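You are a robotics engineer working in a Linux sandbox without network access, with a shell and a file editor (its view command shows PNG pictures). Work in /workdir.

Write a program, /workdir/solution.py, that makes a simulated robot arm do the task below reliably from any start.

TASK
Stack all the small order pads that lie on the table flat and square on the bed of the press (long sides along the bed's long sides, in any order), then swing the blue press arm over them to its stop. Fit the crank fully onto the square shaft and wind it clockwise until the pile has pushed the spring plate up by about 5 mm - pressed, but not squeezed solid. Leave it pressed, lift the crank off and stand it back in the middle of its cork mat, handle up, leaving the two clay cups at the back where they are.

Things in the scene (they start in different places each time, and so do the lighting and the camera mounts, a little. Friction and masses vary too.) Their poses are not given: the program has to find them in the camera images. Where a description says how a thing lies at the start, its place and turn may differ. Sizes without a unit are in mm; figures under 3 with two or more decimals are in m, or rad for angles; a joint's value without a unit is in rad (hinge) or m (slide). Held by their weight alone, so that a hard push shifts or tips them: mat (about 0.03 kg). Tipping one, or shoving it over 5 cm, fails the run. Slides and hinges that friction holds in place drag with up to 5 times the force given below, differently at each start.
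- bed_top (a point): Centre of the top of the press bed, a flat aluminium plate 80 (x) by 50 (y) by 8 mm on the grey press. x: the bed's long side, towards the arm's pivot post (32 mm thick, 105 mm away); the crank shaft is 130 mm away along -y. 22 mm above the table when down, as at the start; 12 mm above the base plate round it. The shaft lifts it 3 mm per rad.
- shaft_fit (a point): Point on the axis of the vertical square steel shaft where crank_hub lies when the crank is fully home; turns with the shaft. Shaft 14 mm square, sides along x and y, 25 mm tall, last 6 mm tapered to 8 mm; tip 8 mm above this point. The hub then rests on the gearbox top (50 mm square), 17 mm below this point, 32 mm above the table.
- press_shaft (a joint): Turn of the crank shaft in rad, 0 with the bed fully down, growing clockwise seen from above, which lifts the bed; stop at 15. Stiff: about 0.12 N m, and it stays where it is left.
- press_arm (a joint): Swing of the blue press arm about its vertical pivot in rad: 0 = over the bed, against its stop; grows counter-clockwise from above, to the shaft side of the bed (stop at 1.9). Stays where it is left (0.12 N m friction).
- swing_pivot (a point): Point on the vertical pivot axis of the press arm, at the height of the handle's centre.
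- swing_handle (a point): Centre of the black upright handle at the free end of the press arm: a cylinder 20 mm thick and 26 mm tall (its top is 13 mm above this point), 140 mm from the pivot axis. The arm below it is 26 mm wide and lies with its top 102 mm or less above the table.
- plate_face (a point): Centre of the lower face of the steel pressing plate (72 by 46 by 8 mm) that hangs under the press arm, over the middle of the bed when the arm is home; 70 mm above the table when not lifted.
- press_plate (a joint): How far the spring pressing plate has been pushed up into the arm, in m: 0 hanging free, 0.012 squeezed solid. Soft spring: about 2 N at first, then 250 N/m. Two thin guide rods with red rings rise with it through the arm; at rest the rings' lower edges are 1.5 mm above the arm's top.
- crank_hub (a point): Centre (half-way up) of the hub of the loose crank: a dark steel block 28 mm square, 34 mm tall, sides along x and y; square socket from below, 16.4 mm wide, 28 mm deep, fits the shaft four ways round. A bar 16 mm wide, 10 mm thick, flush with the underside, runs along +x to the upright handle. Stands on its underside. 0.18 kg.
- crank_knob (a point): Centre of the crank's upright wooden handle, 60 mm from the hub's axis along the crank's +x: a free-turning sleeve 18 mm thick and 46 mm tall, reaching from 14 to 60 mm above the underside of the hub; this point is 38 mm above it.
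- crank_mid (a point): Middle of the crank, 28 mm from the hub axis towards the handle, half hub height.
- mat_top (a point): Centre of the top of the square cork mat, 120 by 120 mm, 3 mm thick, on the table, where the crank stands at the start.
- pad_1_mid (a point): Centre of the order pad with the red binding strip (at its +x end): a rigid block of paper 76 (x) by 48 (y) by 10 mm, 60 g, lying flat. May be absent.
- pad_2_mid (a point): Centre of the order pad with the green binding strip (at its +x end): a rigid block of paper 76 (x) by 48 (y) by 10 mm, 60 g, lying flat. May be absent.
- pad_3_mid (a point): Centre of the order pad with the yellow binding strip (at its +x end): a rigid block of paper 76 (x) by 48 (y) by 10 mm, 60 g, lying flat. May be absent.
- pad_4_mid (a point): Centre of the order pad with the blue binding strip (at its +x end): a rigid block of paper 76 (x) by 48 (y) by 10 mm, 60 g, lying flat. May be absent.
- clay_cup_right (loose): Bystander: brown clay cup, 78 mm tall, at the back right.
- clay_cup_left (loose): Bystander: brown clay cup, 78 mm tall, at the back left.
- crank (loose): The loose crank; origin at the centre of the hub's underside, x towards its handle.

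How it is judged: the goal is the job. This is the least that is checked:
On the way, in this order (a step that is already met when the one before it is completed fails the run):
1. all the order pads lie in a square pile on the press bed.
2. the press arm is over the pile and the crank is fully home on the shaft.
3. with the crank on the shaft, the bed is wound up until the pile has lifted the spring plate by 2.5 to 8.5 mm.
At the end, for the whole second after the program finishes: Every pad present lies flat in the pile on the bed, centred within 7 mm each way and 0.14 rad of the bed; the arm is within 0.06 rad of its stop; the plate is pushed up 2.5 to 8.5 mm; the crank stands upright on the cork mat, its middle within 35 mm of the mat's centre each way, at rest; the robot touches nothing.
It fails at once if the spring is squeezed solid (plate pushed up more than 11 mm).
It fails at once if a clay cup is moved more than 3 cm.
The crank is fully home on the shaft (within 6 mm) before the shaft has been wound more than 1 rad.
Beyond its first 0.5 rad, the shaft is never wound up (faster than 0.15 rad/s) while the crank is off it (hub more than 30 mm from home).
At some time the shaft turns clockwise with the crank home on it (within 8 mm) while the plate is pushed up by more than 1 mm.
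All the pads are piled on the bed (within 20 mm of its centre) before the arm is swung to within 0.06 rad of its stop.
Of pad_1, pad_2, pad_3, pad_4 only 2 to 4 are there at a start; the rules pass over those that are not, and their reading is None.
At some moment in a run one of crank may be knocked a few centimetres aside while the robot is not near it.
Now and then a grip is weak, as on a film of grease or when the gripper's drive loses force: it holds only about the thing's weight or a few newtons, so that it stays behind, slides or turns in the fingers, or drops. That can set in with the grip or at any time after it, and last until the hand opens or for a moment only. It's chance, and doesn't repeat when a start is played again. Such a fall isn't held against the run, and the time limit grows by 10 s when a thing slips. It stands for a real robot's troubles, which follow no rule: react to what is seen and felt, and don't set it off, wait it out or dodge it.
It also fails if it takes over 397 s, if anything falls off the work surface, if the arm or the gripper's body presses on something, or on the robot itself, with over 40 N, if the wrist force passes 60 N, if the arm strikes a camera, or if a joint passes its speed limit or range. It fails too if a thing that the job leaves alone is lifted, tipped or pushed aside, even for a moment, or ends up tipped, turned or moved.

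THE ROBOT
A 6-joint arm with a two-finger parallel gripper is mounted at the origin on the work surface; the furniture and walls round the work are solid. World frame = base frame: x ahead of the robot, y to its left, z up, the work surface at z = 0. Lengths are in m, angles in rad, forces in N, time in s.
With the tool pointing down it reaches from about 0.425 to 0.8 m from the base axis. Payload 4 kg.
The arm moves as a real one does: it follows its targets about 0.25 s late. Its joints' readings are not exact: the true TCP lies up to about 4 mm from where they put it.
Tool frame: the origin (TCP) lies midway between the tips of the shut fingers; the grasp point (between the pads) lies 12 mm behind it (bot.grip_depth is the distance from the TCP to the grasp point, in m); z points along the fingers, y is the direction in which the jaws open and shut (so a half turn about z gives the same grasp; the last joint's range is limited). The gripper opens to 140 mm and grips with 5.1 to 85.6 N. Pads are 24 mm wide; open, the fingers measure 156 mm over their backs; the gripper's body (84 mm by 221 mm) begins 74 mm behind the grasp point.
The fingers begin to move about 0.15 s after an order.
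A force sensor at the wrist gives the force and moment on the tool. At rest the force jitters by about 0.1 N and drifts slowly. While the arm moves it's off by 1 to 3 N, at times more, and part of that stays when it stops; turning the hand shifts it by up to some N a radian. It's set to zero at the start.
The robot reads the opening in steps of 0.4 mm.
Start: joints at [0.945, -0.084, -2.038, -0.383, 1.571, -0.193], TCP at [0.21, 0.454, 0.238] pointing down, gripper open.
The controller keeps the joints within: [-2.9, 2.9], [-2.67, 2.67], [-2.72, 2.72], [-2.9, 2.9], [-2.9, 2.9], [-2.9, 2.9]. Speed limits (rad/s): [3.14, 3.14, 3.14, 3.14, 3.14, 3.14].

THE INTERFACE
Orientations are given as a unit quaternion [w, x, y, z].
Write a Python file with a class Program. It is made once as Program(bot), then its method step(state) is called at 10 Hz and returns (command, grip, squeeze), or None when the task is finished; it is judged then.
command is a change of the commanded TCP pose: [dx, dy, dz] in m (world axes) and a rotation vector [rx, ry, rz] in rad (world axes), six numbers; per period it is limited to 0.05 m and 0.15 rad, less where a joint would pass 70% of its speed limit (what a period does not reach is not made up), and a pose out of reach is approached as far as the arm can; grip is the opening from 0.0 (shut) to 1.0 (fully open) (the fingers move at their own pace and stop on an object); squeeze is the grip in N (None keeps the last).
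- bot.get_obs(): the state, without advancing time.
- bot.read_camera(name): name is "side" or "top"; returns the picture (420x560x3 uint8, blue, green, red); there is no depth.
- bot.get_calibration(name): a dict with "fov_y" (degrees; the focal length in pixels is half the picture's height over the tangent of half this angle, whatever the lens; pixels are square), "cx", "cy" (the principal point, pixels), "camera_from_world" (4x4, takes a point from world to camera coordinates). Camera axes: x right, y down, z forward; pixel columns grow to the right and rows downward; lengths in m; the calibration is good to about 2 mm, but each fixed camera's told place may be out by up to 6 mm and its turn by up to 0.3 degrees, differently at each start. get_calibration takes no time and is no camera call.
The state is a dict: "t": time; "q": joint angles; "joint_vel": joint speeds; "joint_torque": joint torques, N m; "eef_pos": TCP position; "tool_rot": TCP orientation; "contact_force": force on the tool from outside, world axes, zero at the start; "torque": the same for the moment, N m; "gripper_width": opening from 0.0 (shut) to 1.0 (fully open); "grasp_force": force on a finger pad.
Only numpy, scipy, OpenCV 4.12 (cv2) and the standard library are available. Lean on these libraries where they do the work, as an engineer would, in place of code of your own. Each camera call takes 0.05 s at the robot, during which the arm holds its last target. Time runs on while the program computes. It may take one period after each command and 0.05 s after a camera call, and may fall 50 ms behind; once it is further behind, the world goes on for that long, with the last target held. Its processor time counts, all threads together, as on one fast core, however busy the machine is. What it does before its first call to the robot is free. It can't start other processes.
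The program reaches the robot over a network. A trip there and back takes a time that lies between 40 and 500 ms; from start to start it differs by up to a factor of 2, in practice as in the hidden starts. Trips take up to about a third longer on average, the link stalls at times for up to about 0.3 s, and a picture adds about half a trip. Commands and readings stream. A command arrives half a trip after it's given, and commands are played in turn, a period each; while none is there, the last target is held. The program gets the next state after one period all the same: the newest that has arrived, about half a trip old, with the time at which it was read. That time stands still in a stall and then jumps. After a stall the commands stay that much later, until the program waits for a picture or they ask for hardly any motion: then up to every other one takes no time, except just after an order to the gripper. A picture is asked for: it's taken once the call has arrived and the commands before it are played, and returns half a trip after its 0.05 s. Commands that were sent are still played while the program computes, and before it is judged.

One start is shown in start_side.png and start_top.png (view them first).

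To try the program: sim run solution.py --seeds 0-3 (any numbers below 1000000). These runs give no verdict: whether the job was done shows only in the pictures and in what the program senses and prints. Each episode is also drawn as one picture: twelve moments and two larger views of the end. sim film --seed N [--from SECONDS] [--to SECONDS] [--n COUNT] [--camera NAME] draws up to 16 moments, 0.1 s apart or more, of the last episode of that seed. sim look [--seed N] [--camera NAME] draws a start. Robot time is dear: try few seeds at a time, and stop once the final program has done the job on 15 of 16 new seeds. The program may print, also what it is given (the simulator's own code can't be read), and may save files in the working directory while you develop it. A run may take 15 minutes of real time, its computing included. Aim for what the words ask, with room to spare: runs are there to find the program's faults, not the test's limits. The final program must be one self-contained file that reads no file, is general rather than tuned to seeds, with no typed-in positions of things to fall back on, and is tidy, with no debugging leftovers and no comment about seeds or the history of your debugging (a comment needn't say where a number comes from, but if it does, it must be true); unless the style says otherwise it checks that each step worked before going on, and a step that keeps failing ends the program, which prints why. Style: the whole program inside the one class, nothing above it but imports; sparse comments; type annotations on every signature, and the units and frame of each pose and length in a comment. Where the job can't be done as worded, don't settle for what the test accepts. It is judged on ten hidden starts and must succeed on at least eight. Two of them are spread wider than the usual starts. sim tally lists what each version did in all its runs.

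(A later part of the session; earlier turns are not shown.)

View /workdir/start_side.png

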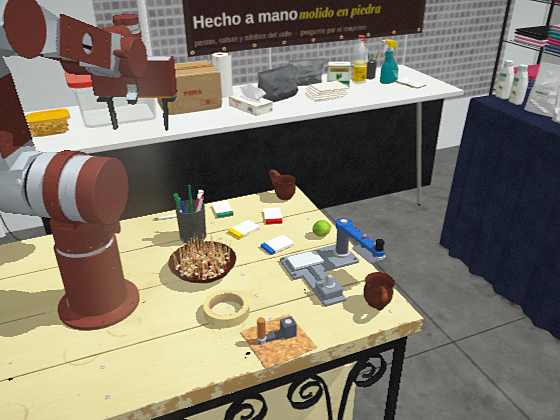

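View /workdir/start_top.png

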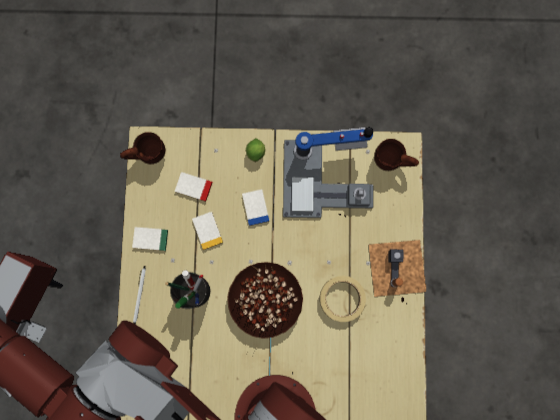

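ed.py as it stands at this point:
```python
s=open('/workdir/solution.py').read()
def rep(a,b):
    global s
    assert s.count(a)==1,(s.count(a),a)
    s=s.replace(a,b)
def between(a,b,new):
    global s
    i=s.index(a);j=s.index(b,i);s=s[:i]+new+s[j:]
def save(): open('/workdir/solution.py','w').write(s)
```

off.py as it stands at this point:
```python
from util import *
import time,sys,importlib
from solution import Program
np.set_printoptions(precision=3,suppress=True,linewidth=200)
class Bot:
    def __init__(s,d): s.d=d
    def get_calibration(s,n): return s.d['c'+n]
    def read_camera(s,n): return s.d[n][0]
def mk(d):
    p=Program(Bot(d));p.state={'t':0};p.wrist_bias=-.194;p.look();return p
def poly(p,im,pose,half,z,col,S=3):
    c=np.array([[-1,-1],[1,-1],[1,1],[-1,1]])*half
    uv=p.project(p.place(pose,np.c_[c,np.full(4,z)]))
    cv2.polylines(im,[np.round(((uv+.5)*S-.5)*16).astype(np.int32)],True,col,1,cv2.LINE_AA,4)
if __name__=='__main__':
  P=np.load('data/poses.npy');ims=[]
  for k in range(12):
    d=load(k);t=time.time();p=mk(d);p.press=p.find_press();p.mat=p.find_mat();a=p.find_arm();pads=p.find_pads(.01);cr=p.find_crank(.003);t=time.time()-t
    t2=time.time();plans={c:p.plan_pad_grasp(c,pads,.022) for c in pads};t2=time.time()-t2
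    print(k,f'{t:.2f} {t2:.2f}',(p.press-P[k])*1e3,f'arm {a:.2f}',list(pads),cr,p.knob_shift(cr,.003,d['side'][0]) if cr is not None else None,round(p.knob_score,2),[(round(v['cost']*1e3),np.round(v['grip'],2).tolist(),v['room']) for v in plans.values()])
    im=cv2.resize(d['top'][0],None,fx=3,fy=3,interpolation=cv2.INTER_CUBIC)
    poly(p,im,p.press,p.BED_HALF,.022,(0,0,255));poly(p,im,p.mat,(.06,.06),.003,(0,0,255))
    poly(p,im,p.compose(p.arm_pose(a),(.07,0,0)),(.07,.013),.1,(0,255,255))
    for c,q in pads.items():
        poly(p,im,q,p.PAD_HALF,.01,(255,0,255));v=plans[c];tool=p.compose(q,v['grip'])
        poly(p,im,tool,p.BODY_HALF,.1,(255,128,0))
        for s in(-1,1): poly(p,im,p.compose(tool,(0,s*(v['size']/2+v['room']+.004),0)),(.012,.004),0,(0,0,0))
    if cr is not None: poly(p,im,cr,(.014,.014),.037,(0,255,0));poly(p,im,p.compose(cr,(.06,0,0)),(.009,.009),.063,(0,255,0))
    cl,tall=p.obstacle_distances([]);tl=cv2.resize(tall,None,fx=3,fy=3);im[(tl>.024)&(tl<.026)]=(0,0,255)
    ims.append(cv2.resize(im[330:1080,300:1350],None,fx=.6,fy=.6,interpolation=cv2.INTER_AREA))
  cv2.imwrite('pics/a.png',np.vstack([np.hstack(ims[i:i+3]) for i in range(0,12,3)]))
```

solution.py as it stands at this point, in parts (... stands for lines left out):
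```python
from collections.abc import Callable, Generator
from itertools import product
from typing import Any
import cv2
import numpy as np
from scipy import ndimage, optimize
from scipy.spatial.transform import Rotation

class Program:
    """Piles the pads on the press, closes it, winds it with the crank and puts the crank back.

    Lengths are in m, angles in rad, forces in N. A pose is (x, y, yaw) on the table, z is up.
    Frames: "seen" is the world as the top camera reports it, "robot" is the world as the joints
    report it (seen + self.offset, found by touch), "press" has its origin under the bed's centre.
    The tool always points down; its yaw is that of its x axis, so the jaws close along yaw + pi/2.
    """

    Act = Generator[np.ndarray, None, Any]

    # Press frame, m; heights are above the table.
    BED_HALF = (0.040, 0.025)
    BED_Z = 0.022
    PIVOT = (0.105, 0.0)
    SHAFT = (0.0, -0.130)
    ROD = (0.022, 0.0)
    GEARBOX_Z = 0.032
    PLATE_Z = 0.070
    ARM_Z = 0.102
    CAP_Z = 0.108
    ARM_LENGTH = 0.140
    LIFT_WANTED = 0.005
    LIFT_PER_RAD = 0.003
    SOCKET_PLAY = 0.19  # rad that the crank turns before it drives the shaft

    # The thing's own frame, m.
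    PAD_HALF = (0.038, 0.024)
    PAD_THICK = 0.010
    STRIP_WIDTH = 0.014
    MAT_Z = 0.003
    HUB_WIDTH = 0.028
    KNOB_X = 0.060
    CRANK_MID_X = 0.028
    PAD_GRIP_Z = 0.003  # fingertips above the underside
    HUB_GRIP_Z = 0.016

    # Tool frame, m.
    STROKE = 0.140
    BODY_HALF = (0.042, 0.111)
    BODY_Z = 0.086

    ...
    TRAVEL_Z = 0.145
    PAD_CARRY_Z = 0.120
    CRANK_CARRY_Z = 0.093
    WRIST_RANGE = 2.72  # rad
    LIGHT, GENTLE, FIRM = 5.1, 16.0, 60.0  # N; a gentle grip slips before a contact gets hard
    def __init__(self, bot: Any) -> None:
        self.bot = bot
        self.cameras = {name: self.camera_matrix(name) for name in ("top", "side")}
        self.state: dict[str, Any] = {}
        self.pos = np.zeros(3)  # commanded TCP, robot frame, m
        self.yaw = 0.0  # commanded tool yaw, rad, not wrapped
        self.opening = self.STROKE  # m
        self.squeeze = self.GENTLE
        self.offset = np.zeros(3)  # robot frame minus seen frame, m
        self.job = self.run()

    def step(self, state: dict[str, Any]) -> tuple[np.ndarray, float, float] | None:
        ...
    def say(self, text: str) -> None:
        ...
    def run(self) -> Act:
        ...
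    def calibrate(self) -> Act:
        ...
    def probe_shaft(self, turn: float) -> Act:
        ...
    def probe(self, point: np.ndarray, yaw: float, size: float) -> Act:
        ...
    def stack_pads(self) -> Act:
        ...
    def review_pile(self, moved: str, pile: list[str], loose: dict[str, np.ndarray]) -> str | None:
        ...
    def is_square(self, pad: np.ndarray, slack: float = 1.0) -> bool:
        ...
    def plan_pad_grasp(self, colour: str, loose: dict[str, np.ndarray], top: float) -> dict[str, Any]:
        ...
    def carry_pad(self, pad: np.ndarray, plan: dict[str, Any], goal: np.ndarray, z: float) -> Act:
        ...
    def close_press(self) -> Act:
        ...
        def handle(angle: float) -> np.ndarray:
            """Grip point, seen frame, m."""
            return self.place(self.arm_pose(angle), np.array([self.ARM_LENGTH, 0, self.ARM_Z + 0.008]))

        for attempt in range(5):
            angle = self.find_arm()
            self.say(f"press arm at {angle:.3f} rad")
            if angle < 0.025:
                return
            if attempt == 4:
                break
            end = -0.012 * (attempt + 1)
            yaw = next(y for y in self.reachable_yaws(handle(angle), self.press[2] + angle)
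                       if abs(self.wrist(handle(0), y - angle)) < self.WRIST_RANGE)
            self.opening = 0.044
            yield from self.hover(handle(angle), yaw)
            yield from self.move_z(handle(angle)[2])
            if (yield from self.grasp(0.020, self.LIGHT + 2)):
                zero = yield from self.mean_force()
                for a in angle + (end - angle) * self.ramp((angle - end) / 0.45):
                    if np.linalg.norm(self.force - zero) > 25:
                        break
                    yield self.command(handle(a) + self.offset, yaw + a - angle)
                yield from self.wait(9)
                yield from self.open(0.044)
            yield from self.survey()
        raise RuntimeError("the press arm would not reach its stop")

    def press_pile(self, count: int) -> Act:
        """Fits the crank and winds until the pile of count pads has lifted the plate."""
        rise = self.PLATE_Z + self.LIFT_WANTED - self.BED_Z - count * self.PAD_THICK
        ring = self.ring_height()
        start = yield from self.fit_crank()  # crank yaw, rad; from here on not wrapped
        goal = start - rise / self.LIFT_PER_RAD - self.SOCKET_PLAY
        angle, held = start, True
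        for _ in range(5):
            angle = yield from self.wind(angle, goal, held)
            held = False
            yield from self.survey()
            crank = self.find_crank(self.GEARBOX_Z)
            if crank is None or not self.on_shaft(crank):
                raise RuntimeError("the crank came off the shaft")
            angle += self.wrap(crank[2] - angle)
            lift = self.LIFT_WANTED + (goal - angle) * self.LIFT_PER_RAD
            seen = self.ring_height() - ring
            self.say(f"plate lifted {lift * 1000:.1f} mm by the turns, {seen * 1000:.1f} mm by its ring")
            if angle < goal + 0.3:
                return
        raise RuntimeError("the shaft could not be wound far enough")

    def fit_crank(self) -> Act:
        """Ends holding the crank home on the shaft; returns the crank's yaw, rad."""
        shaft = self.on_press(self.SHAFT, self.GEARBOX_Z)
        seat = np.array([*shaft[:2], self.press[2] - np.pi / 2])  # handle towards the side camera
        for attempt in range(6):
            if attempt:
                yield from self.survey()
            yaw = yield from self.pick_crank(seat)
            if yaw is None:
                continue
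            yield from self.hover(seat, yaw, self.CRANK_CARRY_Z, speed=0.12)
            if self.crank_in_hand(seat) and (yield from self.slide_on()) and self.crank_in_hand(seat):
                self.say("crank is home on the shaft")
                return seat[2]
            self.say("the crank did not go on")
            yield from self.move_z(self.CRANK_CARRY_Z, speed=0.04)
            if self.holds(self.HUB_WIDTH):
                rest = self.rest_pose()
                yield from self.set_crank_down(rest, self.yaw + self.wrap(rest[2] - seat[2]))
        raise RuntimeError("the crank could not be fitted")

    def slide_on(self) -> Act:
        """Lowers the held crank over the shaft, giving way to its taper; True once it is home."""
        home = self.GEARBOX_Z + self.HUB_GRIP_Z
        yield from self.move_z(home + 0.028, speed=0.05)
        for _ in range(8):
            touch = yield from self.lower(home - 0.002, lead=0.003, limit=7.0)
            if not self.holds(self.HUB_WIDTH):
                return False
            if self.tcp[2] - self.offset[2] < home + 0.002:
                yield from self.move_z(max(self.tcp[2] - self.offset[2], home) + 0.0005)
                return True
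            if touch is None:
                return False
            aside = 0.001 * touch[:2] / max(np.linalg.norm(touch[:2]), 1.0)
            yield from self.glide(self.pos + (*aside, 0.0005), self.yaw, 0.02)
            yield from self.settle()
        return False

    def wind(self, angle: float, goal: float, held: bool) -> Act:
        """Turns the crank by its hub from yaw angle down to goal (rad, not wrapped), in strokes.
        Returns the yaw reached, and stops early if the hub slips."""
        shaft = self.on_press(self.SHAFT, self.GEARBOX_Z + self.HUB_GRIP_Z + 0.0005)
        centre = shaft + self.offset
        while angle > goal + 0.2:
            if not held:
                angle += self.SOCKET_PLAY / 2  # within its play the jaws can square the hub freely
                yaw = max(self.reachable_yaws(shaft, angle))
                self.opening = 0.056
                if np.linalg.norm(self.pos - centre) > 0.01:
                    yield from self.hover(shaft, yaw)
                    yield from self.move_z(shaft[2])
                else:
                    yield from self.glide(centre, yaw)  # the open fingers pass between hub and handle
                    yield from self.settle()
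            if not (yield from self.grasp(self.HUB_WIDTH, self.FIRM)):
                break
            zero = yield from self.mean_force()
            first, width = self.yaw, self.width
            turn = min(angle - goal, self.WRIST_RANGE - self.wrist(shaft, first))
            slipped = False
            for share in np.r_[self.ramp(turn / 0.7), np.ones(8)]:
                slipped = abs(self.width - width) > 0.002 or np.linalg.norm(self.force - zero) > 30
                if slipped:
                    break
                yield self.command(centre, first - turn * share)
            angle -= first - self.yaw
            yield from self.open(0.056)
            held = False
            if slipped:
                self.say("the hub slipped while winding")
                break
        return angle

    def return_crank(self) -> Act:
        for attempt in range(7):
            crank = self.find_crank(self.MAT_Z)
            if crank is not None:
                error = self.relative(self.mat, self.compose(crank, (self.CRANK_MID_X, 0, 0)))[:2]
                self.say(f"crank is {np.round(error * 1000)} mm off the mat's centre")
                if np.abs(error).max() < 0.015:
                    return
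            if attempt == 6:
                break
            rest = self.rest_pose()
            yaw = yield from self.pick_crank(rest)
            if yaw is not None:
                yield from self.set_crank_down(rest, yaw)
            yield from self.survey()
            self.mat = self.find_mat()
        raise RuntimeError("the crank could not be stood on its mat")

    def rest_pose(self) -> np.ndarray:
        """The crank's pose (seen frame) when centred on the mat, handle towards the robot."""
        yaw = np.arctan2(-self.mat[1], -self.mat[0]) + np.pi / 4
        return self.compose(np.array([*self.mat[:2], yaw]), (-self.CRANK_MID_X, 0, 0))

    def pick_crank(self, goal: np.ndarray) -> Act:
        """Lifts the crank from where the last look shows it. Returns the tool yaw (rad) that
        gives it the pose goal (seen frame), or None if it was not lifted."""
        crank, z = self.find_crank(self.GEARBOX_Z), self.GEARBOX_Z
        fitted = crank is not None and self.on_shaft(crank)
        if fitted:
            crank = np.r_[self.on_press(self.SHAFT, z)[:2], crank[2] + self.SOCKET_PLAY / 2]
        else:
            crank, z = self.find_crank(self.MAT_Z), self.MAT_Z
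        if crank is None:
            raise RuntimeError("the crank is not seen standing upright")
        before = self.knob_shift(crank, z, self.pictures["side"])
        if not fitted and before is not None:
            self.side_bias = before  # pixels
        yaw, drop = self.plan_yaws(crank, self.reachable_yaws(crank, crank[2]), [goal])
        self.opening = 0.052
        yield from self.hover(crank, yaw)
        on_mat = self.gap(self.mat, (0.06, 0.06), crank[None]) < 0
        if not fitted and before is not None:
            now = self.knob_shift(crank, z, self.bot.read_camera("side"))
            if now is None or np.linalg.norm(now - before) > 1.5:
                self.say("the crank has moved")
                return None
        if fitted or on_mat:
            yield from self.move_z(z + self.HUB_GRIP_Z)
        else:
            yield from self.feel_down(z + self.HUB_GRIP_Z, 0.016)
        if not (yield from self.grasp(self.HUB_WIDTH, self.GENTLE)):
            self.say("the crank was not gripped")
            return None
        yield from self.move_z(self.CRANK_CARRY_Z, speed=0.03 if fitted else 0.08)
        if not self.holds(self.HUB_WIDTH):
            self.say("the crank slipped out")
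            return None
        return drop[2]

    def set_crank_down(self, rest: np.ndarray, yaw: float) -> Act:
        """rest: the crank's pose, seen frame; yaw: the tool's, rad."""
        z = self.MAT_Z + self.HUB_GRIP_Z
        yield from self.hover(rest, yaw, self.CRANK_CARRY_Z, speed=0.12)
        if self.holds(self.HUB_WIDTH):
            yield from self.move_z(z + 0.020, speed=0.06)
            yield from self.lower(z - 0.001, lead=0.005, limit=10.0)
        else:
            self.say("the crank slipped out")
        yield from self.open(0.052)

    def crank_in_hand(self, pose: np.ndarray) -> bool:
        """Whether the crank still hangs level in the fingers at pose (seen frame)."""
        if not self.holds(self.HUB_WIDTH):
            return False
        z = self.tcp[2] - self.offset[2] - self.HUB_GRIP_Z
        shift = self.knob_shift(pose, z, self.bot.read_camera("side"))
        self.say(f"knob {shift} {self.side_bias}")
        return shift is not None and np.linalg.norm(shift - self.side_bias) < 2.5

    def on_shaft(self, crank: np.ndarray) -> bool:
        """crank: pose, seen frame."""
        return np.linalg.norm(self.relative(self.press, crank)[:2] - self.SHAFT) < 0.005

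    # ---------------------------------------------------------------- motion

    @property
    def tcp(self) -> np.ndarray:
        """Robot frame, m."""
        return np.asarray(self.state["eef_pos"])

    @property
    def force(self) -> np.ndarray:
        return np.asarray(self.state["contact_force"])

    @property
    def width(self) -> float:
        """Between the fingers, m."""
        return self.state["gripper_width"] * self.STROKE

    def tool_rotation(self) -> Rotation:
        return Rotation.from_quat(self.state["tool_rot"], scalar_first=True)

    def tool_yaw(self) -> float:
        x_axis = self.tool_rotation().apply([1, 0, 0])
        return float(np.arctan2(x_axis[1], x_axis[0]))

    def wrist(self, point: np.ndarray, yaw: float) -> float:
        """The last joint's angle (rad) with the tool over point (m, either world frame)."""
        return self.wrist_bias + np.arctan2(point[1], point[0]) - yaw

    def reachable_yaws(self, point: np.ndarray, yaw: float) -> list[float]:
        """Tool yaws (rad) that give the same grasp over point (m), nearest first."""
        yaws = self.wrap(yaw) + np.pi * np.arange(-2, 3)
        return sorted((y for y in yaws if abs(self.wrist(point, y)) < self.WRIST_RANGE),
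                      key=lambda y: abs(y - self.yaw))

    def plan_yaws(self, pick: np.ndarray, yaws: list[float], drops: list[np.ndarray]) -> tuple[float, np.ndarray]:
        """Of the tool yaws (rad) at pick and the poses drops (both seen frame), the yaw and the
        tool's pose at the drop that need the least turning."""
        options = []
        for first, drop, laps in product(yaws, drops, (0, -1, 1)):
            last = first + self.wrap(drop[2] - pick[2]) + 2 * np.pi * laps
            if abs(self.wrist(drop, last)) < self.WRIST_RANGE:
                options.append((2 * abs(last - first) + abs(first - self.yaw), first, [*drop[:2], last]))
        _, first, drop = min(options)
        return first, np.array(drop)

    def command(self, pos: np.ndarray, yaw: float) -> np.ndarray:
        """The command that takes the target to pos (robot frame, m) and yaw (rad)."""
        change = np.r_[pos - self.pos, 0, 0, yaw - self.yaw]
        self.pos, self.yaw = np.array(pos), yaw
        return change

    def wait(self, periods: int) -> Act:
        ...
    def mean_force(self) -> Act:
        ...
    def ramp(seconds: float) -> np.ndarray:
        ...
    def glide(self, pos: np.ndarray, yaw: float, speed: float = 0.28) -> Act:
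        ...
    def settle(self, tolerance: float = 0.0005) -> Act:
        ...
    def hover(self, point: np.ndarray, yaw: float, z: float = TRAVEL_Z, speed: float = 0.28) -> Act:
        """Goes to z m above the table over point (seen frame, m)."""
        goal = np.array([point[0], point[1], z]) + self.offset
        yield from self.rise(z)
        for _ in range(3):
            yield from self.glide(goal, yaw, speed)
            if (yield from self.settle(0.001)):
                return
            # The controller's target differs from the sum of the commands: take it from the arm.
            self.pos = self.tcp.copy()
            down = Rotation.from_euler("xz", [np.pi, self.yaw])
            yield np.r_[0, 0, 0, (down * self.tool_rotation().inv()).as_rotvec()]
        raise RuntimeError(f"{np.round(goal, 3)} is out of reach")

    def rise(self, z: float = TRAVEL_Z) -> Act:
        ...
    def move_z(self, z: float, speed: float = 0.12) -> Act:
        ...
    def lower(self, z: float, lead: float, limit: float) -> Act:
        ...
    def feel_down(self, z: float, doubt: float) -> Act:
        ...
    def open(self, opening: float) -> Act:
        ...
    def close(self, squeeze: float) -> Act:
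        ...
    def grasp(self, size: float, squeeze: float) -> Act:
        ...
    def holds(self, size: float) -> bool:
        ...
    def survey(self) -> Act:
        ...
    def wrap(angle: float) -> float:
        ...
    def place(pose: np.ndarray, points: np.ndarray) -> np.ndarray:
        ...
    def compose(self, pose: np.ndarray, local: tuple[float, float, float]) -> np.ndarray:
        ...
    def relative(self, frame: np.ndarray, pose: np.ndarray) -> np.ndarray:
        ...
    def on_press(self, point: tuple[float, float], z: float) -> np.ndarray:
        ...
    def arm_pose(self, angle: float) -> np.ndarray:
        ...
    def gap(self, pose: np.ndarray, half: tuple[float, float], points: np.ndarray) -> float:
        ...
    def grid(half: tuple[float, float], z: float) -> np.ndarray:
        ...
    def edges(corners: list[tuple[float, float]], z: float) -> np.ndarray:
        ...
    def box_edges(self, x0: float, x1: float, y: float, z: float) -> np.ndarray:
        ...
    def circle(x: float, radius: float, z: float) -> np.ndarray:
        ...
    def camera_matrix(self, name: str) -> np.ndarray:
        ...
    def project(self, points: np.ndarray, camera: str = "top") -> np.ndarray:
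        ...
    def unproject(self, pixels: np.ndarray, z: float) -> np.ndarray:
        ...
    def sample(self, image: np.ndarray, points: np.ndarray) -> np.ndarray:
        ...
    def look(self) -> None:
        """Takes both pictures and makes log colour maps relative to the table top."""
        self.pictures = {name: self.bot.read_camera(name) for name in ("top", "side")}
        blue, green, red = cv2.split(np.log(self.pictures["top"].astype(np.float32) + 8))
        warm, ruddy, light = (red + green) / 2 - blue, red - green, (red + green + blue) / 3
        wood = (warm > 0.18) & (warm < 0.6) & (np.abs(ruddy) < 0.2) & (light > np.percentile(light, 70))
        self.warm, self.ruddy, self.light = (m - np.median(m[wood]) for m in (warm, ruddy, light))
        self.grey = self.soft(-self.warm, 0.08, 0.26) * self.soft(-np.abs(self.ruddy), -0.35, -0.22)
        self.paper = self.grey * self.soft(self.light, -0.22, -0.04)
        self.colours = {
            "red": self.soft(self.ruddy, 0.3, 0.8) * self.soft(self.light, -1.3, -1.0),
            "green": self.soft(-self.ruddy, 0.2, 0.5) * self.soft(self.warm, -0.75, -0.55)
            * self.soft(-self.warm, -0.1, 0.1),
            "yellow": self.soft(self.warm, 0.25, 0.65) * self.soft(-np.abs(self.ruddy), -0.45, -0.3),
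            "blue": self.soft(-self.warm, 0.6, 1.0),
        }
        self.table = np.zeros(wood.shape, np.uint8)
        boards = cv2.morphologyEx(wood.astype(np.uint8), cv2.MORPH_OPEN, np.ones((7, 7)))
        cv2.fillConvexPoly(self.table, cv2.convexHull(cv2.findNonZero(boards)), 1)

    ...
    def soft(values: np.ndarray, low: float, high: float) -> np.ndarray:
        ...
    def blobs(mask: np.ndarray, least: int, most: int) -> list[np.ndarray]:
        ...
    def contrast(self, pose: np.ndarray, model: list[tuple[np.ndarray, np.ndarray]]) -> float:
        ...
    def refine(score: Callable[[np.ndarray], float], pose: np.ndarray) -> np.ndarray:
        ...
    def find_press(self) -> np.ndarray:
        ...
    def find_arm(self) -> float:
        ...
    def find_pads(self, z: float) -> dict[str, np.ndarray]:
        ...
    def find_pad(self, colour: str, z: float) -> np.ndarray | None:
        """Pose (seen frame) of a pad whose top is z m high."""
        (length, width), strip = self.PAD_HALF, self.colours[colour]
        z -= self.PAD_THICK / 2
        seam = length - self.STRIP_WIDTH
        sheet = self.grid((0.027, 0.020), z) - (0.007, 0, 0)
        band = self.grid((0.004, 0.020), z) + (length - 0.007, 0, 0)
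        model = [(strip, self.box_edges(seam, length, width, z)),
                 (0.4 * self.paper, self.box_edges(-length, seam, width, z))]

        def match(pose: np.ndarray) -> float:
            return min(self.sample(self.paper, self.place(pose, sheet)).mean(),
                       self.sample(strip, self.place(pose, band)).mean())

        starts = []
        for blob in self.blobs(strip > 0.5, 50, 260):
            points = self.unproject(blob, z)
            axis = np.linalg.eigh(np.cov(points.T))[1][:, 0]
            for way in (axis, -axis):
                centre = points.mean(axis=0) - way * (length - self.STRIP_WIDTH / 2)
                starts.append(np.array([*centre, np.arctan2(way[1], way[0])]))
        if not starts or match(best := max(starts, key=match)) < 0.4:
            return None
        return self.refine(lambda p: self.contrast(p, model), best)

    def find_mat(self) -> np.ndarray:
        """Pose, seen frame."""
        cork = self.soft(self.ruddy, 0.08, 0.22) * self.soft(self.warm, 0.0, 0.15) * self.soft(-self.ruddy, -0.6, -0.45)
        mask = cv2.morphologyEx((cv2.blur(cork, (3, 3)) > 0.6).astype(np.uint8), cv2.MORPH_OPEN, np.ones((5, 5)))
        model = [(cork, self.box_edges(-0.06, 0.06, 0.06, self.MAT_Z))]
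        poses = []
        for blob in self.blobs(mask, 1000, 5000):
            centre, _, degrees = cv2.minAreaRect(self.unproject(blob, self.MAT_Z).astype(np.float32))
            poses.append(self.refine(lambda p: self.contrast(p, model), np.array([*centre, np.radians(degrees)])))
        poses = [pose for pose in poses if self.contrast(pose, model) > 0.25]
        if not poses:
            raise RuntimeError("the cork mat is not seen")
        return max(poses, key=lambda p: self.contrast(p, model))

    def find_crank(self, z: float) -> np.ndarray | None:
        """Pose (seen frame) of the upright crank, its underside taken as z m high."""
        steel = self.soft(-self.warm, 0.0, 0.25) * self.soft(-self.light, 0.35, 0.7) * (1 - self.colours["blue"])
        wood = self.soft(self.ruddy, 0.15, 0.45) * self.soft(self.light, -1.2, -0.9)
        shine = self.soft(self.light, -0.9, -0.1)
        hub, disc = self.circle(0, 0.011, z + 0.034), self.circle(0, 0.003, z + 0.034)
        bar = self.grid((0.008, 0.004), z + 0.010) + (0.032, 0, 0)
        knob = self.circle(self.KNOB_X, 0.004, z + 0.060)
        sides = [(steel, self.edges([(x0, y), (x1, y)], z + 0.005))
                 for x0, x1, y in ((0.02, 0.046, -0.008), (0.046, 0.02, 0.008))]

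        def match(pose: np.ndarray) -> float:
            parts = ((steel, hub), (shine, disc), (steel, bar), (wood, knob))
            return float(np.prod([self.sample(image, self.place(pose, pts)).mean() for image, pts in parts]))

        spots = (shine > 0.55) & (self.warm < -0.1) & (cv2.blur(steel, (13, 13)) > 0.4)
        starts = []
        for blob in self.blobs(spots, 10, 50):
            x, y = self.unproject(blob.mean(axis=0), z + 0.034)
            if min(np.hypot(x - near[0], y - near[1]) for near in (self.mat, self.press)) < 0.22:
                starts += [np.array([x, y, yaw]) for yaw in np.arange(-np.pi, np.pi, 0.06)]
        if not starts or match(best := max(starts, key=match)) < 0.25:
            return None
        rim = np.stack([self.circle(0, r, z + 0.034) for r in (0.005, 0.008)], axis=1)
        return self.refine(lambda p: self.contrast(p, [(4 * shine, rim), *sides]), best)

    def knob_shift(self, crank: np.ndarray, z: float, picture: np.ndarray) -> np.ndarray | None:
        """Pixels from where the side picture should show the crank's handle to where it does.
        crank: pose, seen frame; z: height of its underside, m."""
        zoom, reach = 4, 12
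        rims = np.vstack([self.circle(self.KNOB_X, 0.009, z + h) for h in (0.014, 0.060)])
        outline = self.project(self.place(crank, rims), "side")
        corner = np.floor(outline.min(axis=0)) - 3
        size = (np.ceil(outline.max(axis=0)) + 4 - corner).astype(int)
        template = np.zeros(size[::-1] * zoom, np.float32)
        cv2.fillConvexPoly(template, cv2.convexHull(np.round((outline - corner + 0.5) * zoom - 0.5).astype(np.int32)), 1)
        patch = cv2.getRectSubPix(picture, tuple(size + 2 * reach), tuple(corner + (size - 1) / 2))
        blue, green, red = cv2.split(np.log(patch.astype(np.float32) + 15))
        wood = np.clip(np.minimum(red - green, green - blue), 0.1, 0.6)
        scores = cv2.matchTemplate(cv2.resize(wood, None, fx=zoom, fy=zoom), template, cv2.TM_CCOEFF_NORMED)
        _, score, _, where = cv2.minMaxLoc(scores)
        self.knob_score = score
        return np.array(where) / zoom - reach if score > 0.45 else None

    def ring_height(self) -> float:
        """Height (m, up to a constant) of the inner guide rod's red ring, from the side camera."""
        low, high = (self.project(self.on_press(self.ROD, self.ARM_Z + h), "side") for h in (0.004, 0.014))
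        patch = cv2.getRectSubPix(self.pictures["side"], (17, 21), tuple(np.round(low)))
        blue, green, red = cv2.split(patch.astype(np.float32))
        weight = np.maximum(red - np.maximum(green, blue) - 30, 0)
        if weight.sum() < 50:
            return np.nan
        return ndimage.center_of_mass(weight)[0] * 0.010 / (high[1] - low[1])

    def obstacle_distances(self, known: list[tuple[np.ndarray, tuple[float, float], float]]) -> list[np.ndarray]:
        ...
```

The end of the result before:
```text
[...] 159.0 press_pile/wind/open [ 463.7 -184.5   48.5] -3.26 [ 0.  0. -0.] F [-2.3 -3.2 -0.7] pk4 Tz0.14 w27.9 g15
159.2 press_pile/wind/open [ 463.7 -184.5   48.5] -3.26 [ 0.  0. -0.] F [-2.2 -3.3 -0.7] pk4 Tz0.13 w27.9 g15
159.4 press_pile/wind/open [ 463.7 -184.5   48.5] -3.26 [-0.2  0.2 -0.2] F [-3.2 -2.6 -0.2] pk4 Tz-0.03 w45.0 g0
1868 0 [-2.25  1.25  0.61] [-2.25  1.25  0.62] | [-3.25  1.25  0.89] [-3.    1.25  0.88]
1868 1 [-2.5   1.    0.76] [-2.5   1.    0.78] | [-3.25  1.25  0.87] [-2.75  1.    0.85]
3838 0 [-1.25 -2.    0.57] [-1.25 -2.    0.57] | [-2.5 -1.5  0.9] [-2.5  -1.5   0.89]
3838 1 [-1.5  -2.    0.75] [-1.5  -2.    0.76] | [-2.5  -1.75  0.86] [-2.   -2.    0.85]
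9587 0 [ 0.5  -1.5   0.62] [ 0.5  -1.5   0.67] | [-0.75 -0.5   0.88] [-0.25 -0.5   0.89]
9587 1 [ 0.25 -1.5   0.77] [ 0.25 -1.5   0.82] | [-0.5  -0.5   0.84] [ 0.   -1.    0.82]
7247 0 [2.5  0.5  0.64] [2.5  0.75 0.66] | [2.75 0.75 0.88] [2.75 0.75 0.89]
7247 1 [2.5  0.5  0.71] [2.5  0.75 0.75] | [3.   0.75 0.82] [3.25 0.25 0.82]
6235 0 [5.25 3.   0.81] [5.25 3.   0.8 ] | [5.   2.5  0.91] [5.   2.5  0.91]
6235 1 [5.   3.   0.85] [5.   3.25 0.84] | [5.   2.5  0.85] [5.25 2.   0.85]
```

```bash
cd /workdir; python3 - <<'E'
from ed import *
# ---- swing
between("            yaw = next(y for y in self.reachable_yaws(handle","            self.opening = 0.044",'''            yaw = min(self.reachable_yaws(handle(angle), self.press[2] + angle),
                      key=lambda y: abs(self.wrist(handle(0), y - angle)))
''')
rep("yield self.command(handle(a) + self.offset, yaw + a - angle)",
'''wrist = self.wrist(handle(a), yaw + a - angle)
                    excess = wrist - np.clip(wrist, -self.WRIST_RANGE, self.WRIST_RANGE)
                    yield self.command(handle(a) + self.offset, yaw + a - angle + excess)''')
between("    def press_pile(","    def on_shaft(",'''    def press_pile(self, count: int) -> Act:
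        """Fits the crank and winds until the pile of count pads has lifted the plate."""
        rise = self.PLATE_Z + self.LIFT_WANTED - self.BED_Z - count * self.PAD_THICK
        ring = self.ring_height()
        angle = yield from self.fit_crank()  # crank yaw, rad; from here on not wrapped
        goal = angle - rise / self.LIFT_PER_RAD - self.SOCKET_PLAY + self.EASE_OFF
        for _ in range(6):
            angle = yield from self.wind(angle, goal)
            yield from self.survey()
            crank = self.find_crank(self.GEARBOX_Z)
            if crank is None or not self.on_shaft(crank):
                raise RuntimeError("the crank came off the shaft")
            angle += self.wrap(crank[2] - angle)
            if angle < goal + 0.3:
                lift = self.LIFT_WANTED + (goal - angle) * self.LIFT_PER_RAD
                seen = self.ring_height() - ring
                self.say(f"plate lifted {lift * 1000:.1f} mm by the turns, {seen * 1000:.1f} mm by its ring")
                if abs(seen - lift) > 0.004:
                    raise RuntimeError("the plate did not rise as the turns say it should")
                return
        raise RuntimeError("the shaft could not be wound far enough")

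    def fit_crank(self) -> Act:
        """Ends with the crank home on the shaft and the fingers open round its hub.
        Returns the crank's yaw, rad."""
        shaft = self.on_press(self.SHAFT, self.GEARBOX_Z)
        seat = np.array([*shaft[:2], self.press[2] - np.pi / 2])  # handle towards the side camera
        stage = np.array([*self.rest_pose()[:2], seat[2]])
        for attempt in range(7):
            if attempt:
                yield from self.survey()
            yaw = yield from self.pick_crank(seat)
            if yaw is None:
                continue
            for pose in (stage, seat):
                yield from self.hover(pose, yaw, self.CRANK_CARRY_Z, speed=0.12)
                hang = self.CRANK_CARRY_Z - self.HUB_GRIP_Z
                if not (self.holds(self.HUB_WIDTH) and self.crank_is_at(pose, hang, 3.0)):
                    self.say("the crank has slipped in the fingers")
                    break
            else:
                if (yield from self.slide_on(seat)):
                    self.say("crank is home on the shaft")
                    yield from self.open(0.056)
                    return seat[2]
                self.say("the crank did not go on")
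                yield from self.move_z(self.CRANK_CARRY_Z, speed=0.04)
            rest = self.rest_pose()
            yield from self.set_crank_down(rest, yaw + self.wrap(rest[2] - seat[2]))
        raise RuntimeError("the crank could not be fitted")

    def slide_on(self, seat: np.ndarray) -> Act:
        """Lowers the held crank over the shaft to pose seat (seen frame), giving way to the
        taper; True once it is seen to be home."""
        home = self.GEARBOX_Z + self.HUB_GRIP_Z
        yield from self.move_z(home + 0.028, speed=0.05)
        for _ in range(6):
            touch = yield from self.lower(home - 0.002, lead=0.003, limit=7.0)
            if self.crank_is_at(seat, self.GEARBOX_Z, 2.2):
                return True
            if touch is None or not self.holds(self.HUB_WIDTH):
                break
            aside = 0.001 * touch[:2] / max(np.linalg.norm(touch[:2]), 1.0)
            yield from self.glide(self.pos + (*aside, 0.0005), self.yaw, 0.02)
            yield from self.settle()
        return False

    def wind(self, angle: float, goal: float) -> Act:
        """Turns the crank by its hub from yaw angle down to goal (rad, not wrapped), in strokes.
        Returns the yaw reached, and stops early if the hub slips."""
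        shaft = self.on_press(self.SHAFT, self.GEARBOX_Z + self.HUB_GRIP_Z)
        centre = shaft + self.offset
        self.opening = 0.056
        while angle > goal + 0.2:
            first = max(self.reachable_yaws(shaft, angle))
            if np.linalg.norm(self.pos - centre) > 0.03:
                yield from self.hover(shaft, first)
            yield from self.glide(centre, first, 0.12)  # the open fingers pass between hub and handle
            yield from self.settle()
            if not (yield from self.grasp(self.HUB_WIDTH, self.FIRM)):
                break
            zero, width = (yield from self.mean_force()), self.width
            turn = min(angle - goal + self.EASE_OFF, self.WRIST_RANGE - self.wrist(shaft, first))
            stroke = np.r_[turn * self.ramp(turn / 0.7), np.full(3, turn), turn - self.EASE_OFF * self.ramp(0.3)]
            for turned in stroke:
                if abs(self.width - width) > 0.003 or np.linalg.norm(self.force - zero) > 30:
                    self.say("the hub slipped while winding")
                    yield from self.open(0.056)
                    return angle - (first - self.yaw)
                yield self.command(centre, first - turned)
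            yield from self.wait(3)
            yield from self.open(0.056)
            angle -= first - self.yaw
        return angle

    def return_crank(self) -> Act:
        for attempt in range(7):
            crank = self.find_crank(self.MAT_Z)
            if attempt and crank is not None:
                error = self.relative(self.mat, self.compose(crank, (self.CRANK_MID_X, 0, 0)))[:2]
                self.say(f"crank is {np.round(error * 1000)} mm off the mat's centre")
                if np.abs(error).max() < 0.015:
                    return
            if attempt == 6:
                break
            self.mat = self.find_mat()
            rest = self.rest_pose()
            yaw = yield from self.pick_crank(rest)
            if yaw is not None:
                yield from self.set_crank_down(rest, yaw)
            yield from self.survey()
        raise RuntimeError("the crank could not be stood on its mat")

    def rest_pose(self) -> np.ndarray:
        """The crank's pose (seen frame) when centred on the mat, clear of the wrist's limits."""
        yaw = np.arctan2(-self.mat[1], -self.mat[0]) + np.pi / 4
        return self.compose(np.array([*self.mat[:2], yaw]), (-self.CRANK_MID_X, 0, 0))

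    def pick_crank(self, goal: np.ndarray) -> Act:
        """Lifts the crank from where the last look shows it. Returns the tool yaw (rad) that
        gives it the pose goal (seen frame), or None if another look is needed."""
        crank, z = self.find_crank(self.GEARBOX_Z), self.GEARBOX_Z
        fitted = crank is not None and self.on_shaft(crank)
        if fitted:
            crank[:2] = self.on_press(self.SHAFT, z)[:2]
        else:
            crank, z = self.find_crank(self.MAT_Z), self.MAT_Z
        if crank is None:
            yield from self.right_crank()
            return None
        on_mat = self.gap(self.mat, self.MAT_HALF, crank[None]) < 0
        before = None if fitted else self.side_shift(crank, z, self.pictures["side"], whole=True)
        if before is not None and on_mat:
            self.side_bias = before
        yaw, drop = self.plan_yaws(crank, self.reachable_yaws(crank, crank[2]), [goal])
        self.opening = 0.052
        yield from self.hover(crank, yaw)
        if before is not None:
            now = self.side_shift(crank, z, self.bot.read_camera("side"), whole=True)
            if now is None or np.linalg.norm(now - before) > 1.5:
                self.say("the crank has moved")
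                return None
        if fitted or on_mat:
            yield from self.move_z(z + self.HUB_GRIP_Z)
        else:
            yield from self.feel_down(z + self.HUB_GRIP_Z, 0.016)
        if not (yield from self.grasp(self.HUB_WIDTH, self.GENTLE)):
            self.say("the crank was not gripped")
            return None
        yield from self.move_z(self.CRANK_CARRY_Z, speed=0.03 if fitted else 0.08)
        if not self.holds(self.HUB_WIDTH):
            self.say("the crank slipped out")
            return None
        return drop[2]

    def set_crank_down(self, rest: np.ndarray, yaw: float) -> Act:
        """rest: the crank's pose, seen frame; yaw: the tool's, rad.

        The hub comes down on an arc round the place of the bar's tip, so that a crank
        that has sagged in the fingers lands on that tip and is rolled level."""
        def arc(height: float) -> np.ndarray:
            """TCP (robot frame, m) with the fingertips height m above the mat."""
            pads = self.bot.grip_depth
            ahead = self.BAR_TIP_X - np.sqrt(max(radius**2 - (height + pads) ** 2, 0))
            return self.place(rest, np.array([ahead, 0, self.MAT_Z + height])) + self.offset

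        radius = np.hypot(self.BAR_TIP_X, self.HUB_GRIP_Z + self.bot.grip_depth)
        top = radius - self.bot.grip_depth - 0.003
        if self.holds(self.HUB_WIDTH):
            yield from self.hover(arc(top) - self.offset, yaw, self.CRANK_CARRY_Z, speed=0.12)
            yield from self.move_z(self.MAT_Z + top, speed=0.04)
        if not self.holds(self.HUB_WIDTH):
            self.say("the crank slipped out")
            return
        zero = yield from self.mean_force()
        for share in self.ramp(3.0):
            if np.linalg.norm(self.force - zero) > 15:
                break
            yield self.command(arc(top + share * (self.HUB_GRIP_Z + 0.003 - top)), yaw)
        else:
            yield from self.settle()
            yield from self.lower(self.MAT_Z + self.HUB_GRIP_Z - 0.002, lead=0.002, limit=5.0)
        yield from self.open(0.052)

    def right_crank(self) -> Act:
        """Takes a crank that lies on its side by the hub, rolls it most of the way up over
        the mat and lets it settle on its underside."""
        fallen = self.find_fallen_crank()
        if fallen is None:
            raise RuntimeError("the crank is seen neither upright nor on its side")
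        self.say("the crank lies on its side")
        pick = self.compose(fallen, (-0.027, 0, 0))
        yaw = min(self.reachable_yaws(pick, pick[2]), key=lambda y: abs(self.wrap(y - pick[2])))
        self.opening = 0.048
        yield from self.hover(pick, yaw)
        yield from self.feel_down(self.MAT_Z + 0.005, 0.030)
        if not (yield from self.grasp(self.HUB_WIDTH, 2 * self.GENTLE)):
            return
        yield from self.rise(self.CRANK_CARRY_Z)
        turned = abs(self.wrap(yaw - pick[2])) > 1  # the body's bracket would hit the table if tilted
        yield from self.hover(self.mat, np.pi / 2 if turned else -np.pi / 2, self.CRANK_CARRY_Z, speed=0.12)
        tilt = 0.0 if turned else 1.2
        for share in self.ramp(tilt / 0.4):
            yield self.command(self.pos, self.yaw, tilt * share)
        z = self.MAT_Z + 0.027 * np.sin(tilt) + 0.005 * np.cos(tilt)
        yield from self.move_z(z + 0.012, speed=0.05)
        yield from self.lower(z - 0.002, lead=0.0015, limit=4.0)
        yield from self.open(0.050)
        yield from self.wait(5)
        yield from self.glide(self.pos + 0.05 * np.array([0, -np.sin(tilt), np.cos(tilt)]), self.yaw, 0.06)
        yield from self.rise()
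        for share in self.ramp(tilt / 0.4):
            yield self.command(self.pos, self.yaw, tilt * (1 - share))

    def crank_is_at(self, pose: np.ndarray, z: float, pixels: float) -> bool:
        """Whether a new side picture shows the handle of a crank at pose (seen frame), z m high."""
        shift = self.side_shift(pose, z, self.bot.read_camera("side"), whole=False)
        self.say(f"knob {shift} {self.side_bias}")
        return shift is not None and np.linalg.norm(shift - self.side_bias) < pixels

''')
rep('''    # The thing's own frame, m.''','''    EASE_OFF = 0.1  # rad that the crank is turned back after a stroke, to free it

    # The thing's own frame, m.''')
rep("drives the shaft\n\n    EASE","drives the shaft\n    EASE")
rep("    MAT_Z = 0.003\n","    MAT_HALF = (0.060, 0.060)\n    MAT_Z = 0.003\n")
rep("    CRANK_MID_X = 0.028\n","    CRANK_MID_X = 0.028\n    BAR_TIP_X = 0.070\n")
rep("self.box_edges(-0.06, 0.06, 0.06, self.MAT_Z)","self.box_edges(-self.MAT_HALF[0], *self.MAT_HALF, self.MAT_Z)")
rep("        self.opening = self.STROKE  # m\n","        self.tilt = 0.0  # commanded lean about the jaws' axis, rad\n        self.opening = self.STROKE  # m\n")
rep("        self.job = self.run()\n","        self.side_bias = np.zeros(2)  # the side camera's disagreement with the top one, pixels\n        self.job = self.run()\n")
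rep('''        x_axis = self.tool_rotation().apply([1, 0, 0])
        return float(np.arctan2(x_axis[1], x_axis[0]))
''','''        jaws = self.tool_rotation().apply([0, 1, 0])
        return float(np.arctan2(jaws[0], -jaws[1]))

    def target_rotation(self) -> Rotation:
        return Rotation.from_euler("yxz", [self.tilt, np.pi, self.yaw])
''')
between("    def command(","    def wait(",'''    def command(self, pos: np.ndarray, yaw: float, tilt: float | None = None) -> np.ndarray:
        """The command that takes the target to pos (robot frame, m), yaw and tilt (rad)."""
        shift, before = pos - self.pos, self.target_rotation()
        self.pos, self.yaw, self.tilt = np.array(pos), yaw, self.tilt if tilt is None else tilt
        return np.r_[shift, (self.target_rotation() * before.inv()).as_rotvec()]

''')
rep('''            down = Rotation.from_euler("xz", [np.pi, self.yaw])
            yield np.r_[0, 0, 0, (down * self''','''            yield np.r_[0, 0, 0, (self.target_rotation() * self''')
rep("The tool always points down; its","The tool points down; its")
# ---- vision
rep('''self.soft(self.ruddy, 0.3, 0.8) * self.soft(self.light, -1.3, -1.0),''','''self.soft(self.ruddy, 0.3, 0.8),''')
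rep('''        self.paper = self.grey * self.soft(self.light, -0.22, -0.04)
''','''        self.steel = (self.soft(-self.warm, 0.0, 0.25) * self.soft(-self.light, 0.35, 0.7)
                      * self.soft(self.warm, -1.0, -0.6))
        self.handle = self.soft(self.ruddy, 0.15, 0.45) * self.soft(self.light, -1.2, -0.9)
''')
between("        model = [(strip, self.box_edges","        starts = []",'''        paper = self.grey * (self.soft(self.light, -1.1, -0.85) + self.soft(self.light, -0.3, 0.0)) / 2
        model = [(strip, self.box_edges(seam, length, width, z)),
                 (0.5 * paper, self.box_edges(-length, seam, width, z))]

        def match(pose: np.ndarray) -> float:
            """1 for a lit pad, about 0.5 for one in shade."""
            return (np.percentile(self.sample(paper, self.place(pose, sheet)), 20)
                    * self.sample(strip, self.place(pose, band)).mean())

''')
rep("self.blobs(strip > 0.5, 50, 260)","self.blobs(self.table & (strip > 0.5), 50, 260)")
rep('''match(best := max(starts, key=match)) < 0.4:
            return None
        return self.refine(lambda p: self.contrast(p, model), best)''','''match(best := max(starts, key=match)) < 0.2:
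            return None
        pose = self.refine(lambda p: self.contrast(p, model), best)
        return pose if self.contrast(pose, model[:1]) > 0.25 else None''')
between("        steel = self.soft(-self.warm, 0.0, 0.25) * self.soft(-self.light, 0.35, 0.7) * (1","        shine =","        steel, wood = self.steel, self.handle\n")
between("    def knob_shift(","    def ring_height(",'''    def find_fallen_crank(self) -> np.ndarray | None:
        """Pose (seen frame) of a crank on its side: origin on the hub's underside, x out of it."""
        def parts(side: int) -> list[np.ndarray]:
            """Outlines (m) of hub, bar and handle, the bar along y on that side."""
            boxes = ((-0.034, 0.0, 0.014, 0.0, 0.017), (-0.010, 0.0, 0.018, 0.032, 0.014),
                     (-0.060, -0.014, 0.009, self.KNOB_X, 0.012))
            return [self.box_edges(x0, x1, half, z) + (0, side * y, 0) for x0, x1, half, y, z in boxes]

        def match(pose: np.ndarray, side: int) -> float:
            inner = [0.6 * part[:, 0] + 0.4 * part[:, 0].mean(axis=0) for part in outlines[side]]
            return float(np.prod([self.sample(image, self.place(pose, points)).mean()
                                  for image, points in zip((self.steel, self.steel, wood), inner)]))

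        outlines = {side: parts(side) for side in (-1, 1)}
        wood = self.soft(self.ruddy, 0.2, 0.45) * self.soft(self.warm, 0.1, 0.4)
        hubs = cv2.morphologyEx(self.table & (self.steel > 0.6), cv2.MORPH_OPEN, np.ones((8, 8)))
        starts = []
        for blob in self.blobs(hubs, 80, 500):
            x, y = self.unproject(blob.mean(axis=0), 0.017)
            if np.hypot(x - self.mat[0], y - self.mat[1]) < 0.25:
                starts += [(self.compose(np.array([x, y, yaw]), (0.017, 0, 0)), side)
                           for yaw in np.arange(-np.pi, np.pi, 0.08) for side in outlines]
        if not starts or match(*(best := max(starts, key=lambda start: match(*start)))) < 0.3:
            return None
        pose, side = best
        model = list(zip((self.steel, self.steel, wood), outlines[side]))
        return self.refine(lambda p: self.contrast(p, model) + match(p, side), pose)

    def side_shift(self, crank: np.ndarray, z: float, picture: np.ndarray, whole: bool) -> np.ndarray | None:
        """Pixels from where a side picture should show the whole crank, or its handle, to where
        it does. crank: pose, seen frame; z: height of its underside, m."""
        zoom, reach = 4, 12
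        parts = [(np.vstack([self.circle(self.KNOB_X, 0.009, z + h) for h in (0.014, 0.060)]), 1.0)]
        if whole:
            for half, x, height in (((0.014, 0.014), 0.0, 0.034), ((0.028, 0.008), 0.040, 0.010)):
                parts.insert(0, (np.vstack([self.grid(half, z + h) for h in (0, height)]) + (x, 0, 0), -1.0))
        outlines = [self.project(self.place(crank, points), "side") for points, _ in parts]
        corner = np.floor(np.vstack(outlines).min(axis=0)) - 3
        size = (np.ceil(np.vstack(outlines).max(axis=0)) + 4 - corner).astype(int)
        template = np.zeros(size[::-1] * zoom, np.float32)
        for outline, (_, value) in zip(outlines, parts):
            pixels = np.round((outline - corner + 0.5) * zoom - 0.5).astype(np.int32)
            cv2.fillConvexPoly(template, cv2.convexHull(pixels), value)
        patch = cv2.getRectSubPix(picture, tuple(size + 2 * reach), tuple(corner + (size - 1) / 2))
        blue, _, red = cv2.split(np.log(patch.astype(np.float32) + 15))
        warmth = cv2.resize(np.clip(red - blue, -0.1, 1.3), None, fx=zoom, fy=zoom)
        _, score, _, where = cv2.minMaxLoc(cv2.matchTemplate(warmth, template, cv2.TM_CCOEFF_NORMED))
        self.knob_score = score
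        return np.array(where) / zoom - reach if score > 0.45 else None

''')
save()
E
sed -i "s/p.knob_shift(cr,.003,d\['side'\]\[0\])/p.side_shift(cr,.003,d['side'][0],True)/" off.py
sed -i 's/^        class B:/        class B:\n            grip_depth=bot.grip_depth/' tail.txt
python3 off.py | cut -c1-150
cat > shade.py <<'E'
from off import *
rng=np.random.default_rng(0);bad=0;N=0;E=[]
for k in range(12):
    d=load(k);p=mk(d);ref=p.find_pads(.01);pr=p.find_press();p.press=pr;p.mat=mt=p.find_mat();cr=p.find_crank(.003)
    print(k,p.find_fallen_crank(),end=' ')
    for j in range(5):
        m=np.zeros((420,560),np.float32)
        for q in list(ref.values())+[cr,pr]:
            c=p.project(np.r_[q[:2],0])+rng.normal(0,14,2);cv2.circle(m,tuple(c.astype(int)),int(rng.uniform(12,32)),1,-1)
        m=cv2.GaussianBlur(m,(0,0),.7)[...,None]
        im=(d['top'][0]*(1-m*.55)).astype(np.uint8);q=mk(dict(d,top=[im]));got=q.find_pads(.01);N+=1
        if set(got)!=set(ref): print('PADS',k,j,list(got),list(ref))
        E+=[got[c]-ref[c] for c in got if c in ref]
        try:
            q.press=q.find_press();q.mat=q.find_mat();c2=q.find_crank(.003)
            if c2 is None or np.abs((c2-cr)*[1,1,.03]).max()>.0015: print('CRANK',k,j,None if c2 is None else (c2-cr)*1e3)
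            if np.abs((q.press-pr)*[1,1,.1]).max()>.001: print('PRESS',k,j,(q.press-pr)*1e3)
            if np.abs(q.mat-mt)[:2].max()>.003: print('MAT',k,j,(q.mat-mt)*1e3)
        except RuntimeError as e: print(k,j,e)
print(np.abs(E).max(0)*1e3)
E
python3 shade.py
```

```text
0 0.93 0.32 [ 0.023 -0.55   0.34 ] arm 1.41 ['green', 'yellow', 'blue'] [ 0.365 -0.249  2.687] [-2.5   0.75] 0.8 [(-17, [0, 0, 0], 0.009), (-18, [0, 0
1 1.12 0.21 [ 0.016 -0.136  1.898] arm 1.63 ['red', 'blue'] [ 0.386 -0.261 -3.125] [4.75 3.  ] 0.83 [(-16, [0, 0, 0], 0.009), (-17, [0, 0, 0], 0.009)]
2 1.14 0.30 [ -1.138 -15.6   -32.218] arm 1.73 ['red', 'green', 'yellow'] [ 0.36  -0.265  2.594] [-1.75 -2.  ] 0.77 [(-17, [0, 0, 0], 0.009), (-17, [0
3 0.91 0.20 [  0.059  -0.481 -11.236] arm 1.65 ['red', 'yellow'] [ 0.344 -0.289 -2.79 ] [ 0.   -1.25] 0.79 [(-18, [0, 0, 0], 0.009), (-10, [0.01, 0.0,
4 0.99 0.37 [ 0.155 -0.364  4.114] arm 1.61 ['red', 'green', 'yellow', 'blue'] [ 0.34  -0.242 -2.259] [2.5 0.5] 0.71 [(-18, [0, 0, 0], 0.009), (-17, [
5 1.24 0.43 [  0.46    0.093 -32.854] arm 1.57 ['red', 'green', 'yellow', 'blue'] [ 0.33  -0.3    2.011] [-0.75 -1.25] 0.75 [(-17, [0, 0, 0], 0.009), 
6 0.84 0.19 [ 0.129 -0.231 10.294] arm 1.54 ['red', 'yellow'] [ 0.369 -0.284 -2.817] [-0.25 -3.75] 0.79 [(-9, [0.02, 0.0, 0.0], 0.009), (-18, [0, 0, 0
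7 0.95 0.31 [ 0.179 -0.147 17.102] arm 1.35 ['red', 'green', 'blue'] [ 0.344 -0.267  1.223] [-3.   -0.75] 0.79 [(-17, [0, 0, 0], 0.009), (-17, [0, 0, 
8 0.90 0.20 [ 0.456 -0.288 -0.99 ] arm 1.50 ['red', 'yellow'] [ 0.327 -0.306  1.845] [2.25 1.25] 0.66 [(-7, [0.02, 0.0, 0.0], 0.009), (-17, [0, 0, 0],
9 1.15 0.40 [ 0.24 -0.31  4.45] arm 1.57 ['red', 'green', 'yellow', 'blue'] [ 0.41  -0.269  2.307] [-5.25  0.75] 0.65 [(-10, [-0.02, 0.0, 0.0], 0.009)
10 0.95 0.21 [ 0.276 -0.108 -6.117] arm 1.74 ['red', 'yellow'] [ 0.352 -0.259  3.095] [-1.25 -2.25] 0.66 [(-17, [0, 0, 0], 0.009), (-17, [0, 0, 0], 0.
11 1.21 0.18 [ 0.175 -0.28   4.317] arm 1.75 ['red', 'yellow'] [ 0.344 -0.265  3.01 ] [ 3.5 -3.5] 0.76 [(-14, [0.01, 0.0, 0.0], 0.009), (-17, [0, 0, 0
0 None CRANK 0 1 None
1 None CRANK 1 0 None
CRANK 1 1 None
CRANK 1 2 None
CRANK 1 4 None
2 None CRANK 2 0 None
CRANK 2 1 None
CRANK 2 2 None
CRANK 2 3 None
CRANK 2 4 None
3 None CRANK 3 0 None
CRANK 3 1 None
CRANK 3 3 None
CRANK 3 4 None
4 None CRANK 4 0 None
CRANK 4 1 None
CRANK 4 2 None
CRANK 4 3 None
5 None CRANK 5 0 None
CRANK 5 1 None
CRANK 5 2 None
CRANK 5 3 None
CRANK 5 4 None
6 None PADS 6 0 ['yellow'] ['red', 'yellow']
CRANK 6 0 None
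PADS 6 2 ['yellow'] ['red', 'yellow']
CRANK 6 2 None
CRANK 6 4 None
7 None CRANK 7 4 None
8 None CRANK 8 0 None
CRANK 8 1 None
CRANK 8 4 [ 2.376 -1.065 56.836]
9 None CRANK 9 0 None
CRANK 9 1 None
CRANK 9 2 None
CRANK 9 3 None
CRANK 9 4 None
10 None 10 0 the cork mat is not seen
CRANK 10 3 None
11 None CRANK 11 0 None
CRANK 11 1 None
CRANK 11 2 None
CRANK 11 3 None
CRANK 11 4 None
[ 0.32   0.331 14.637]
```

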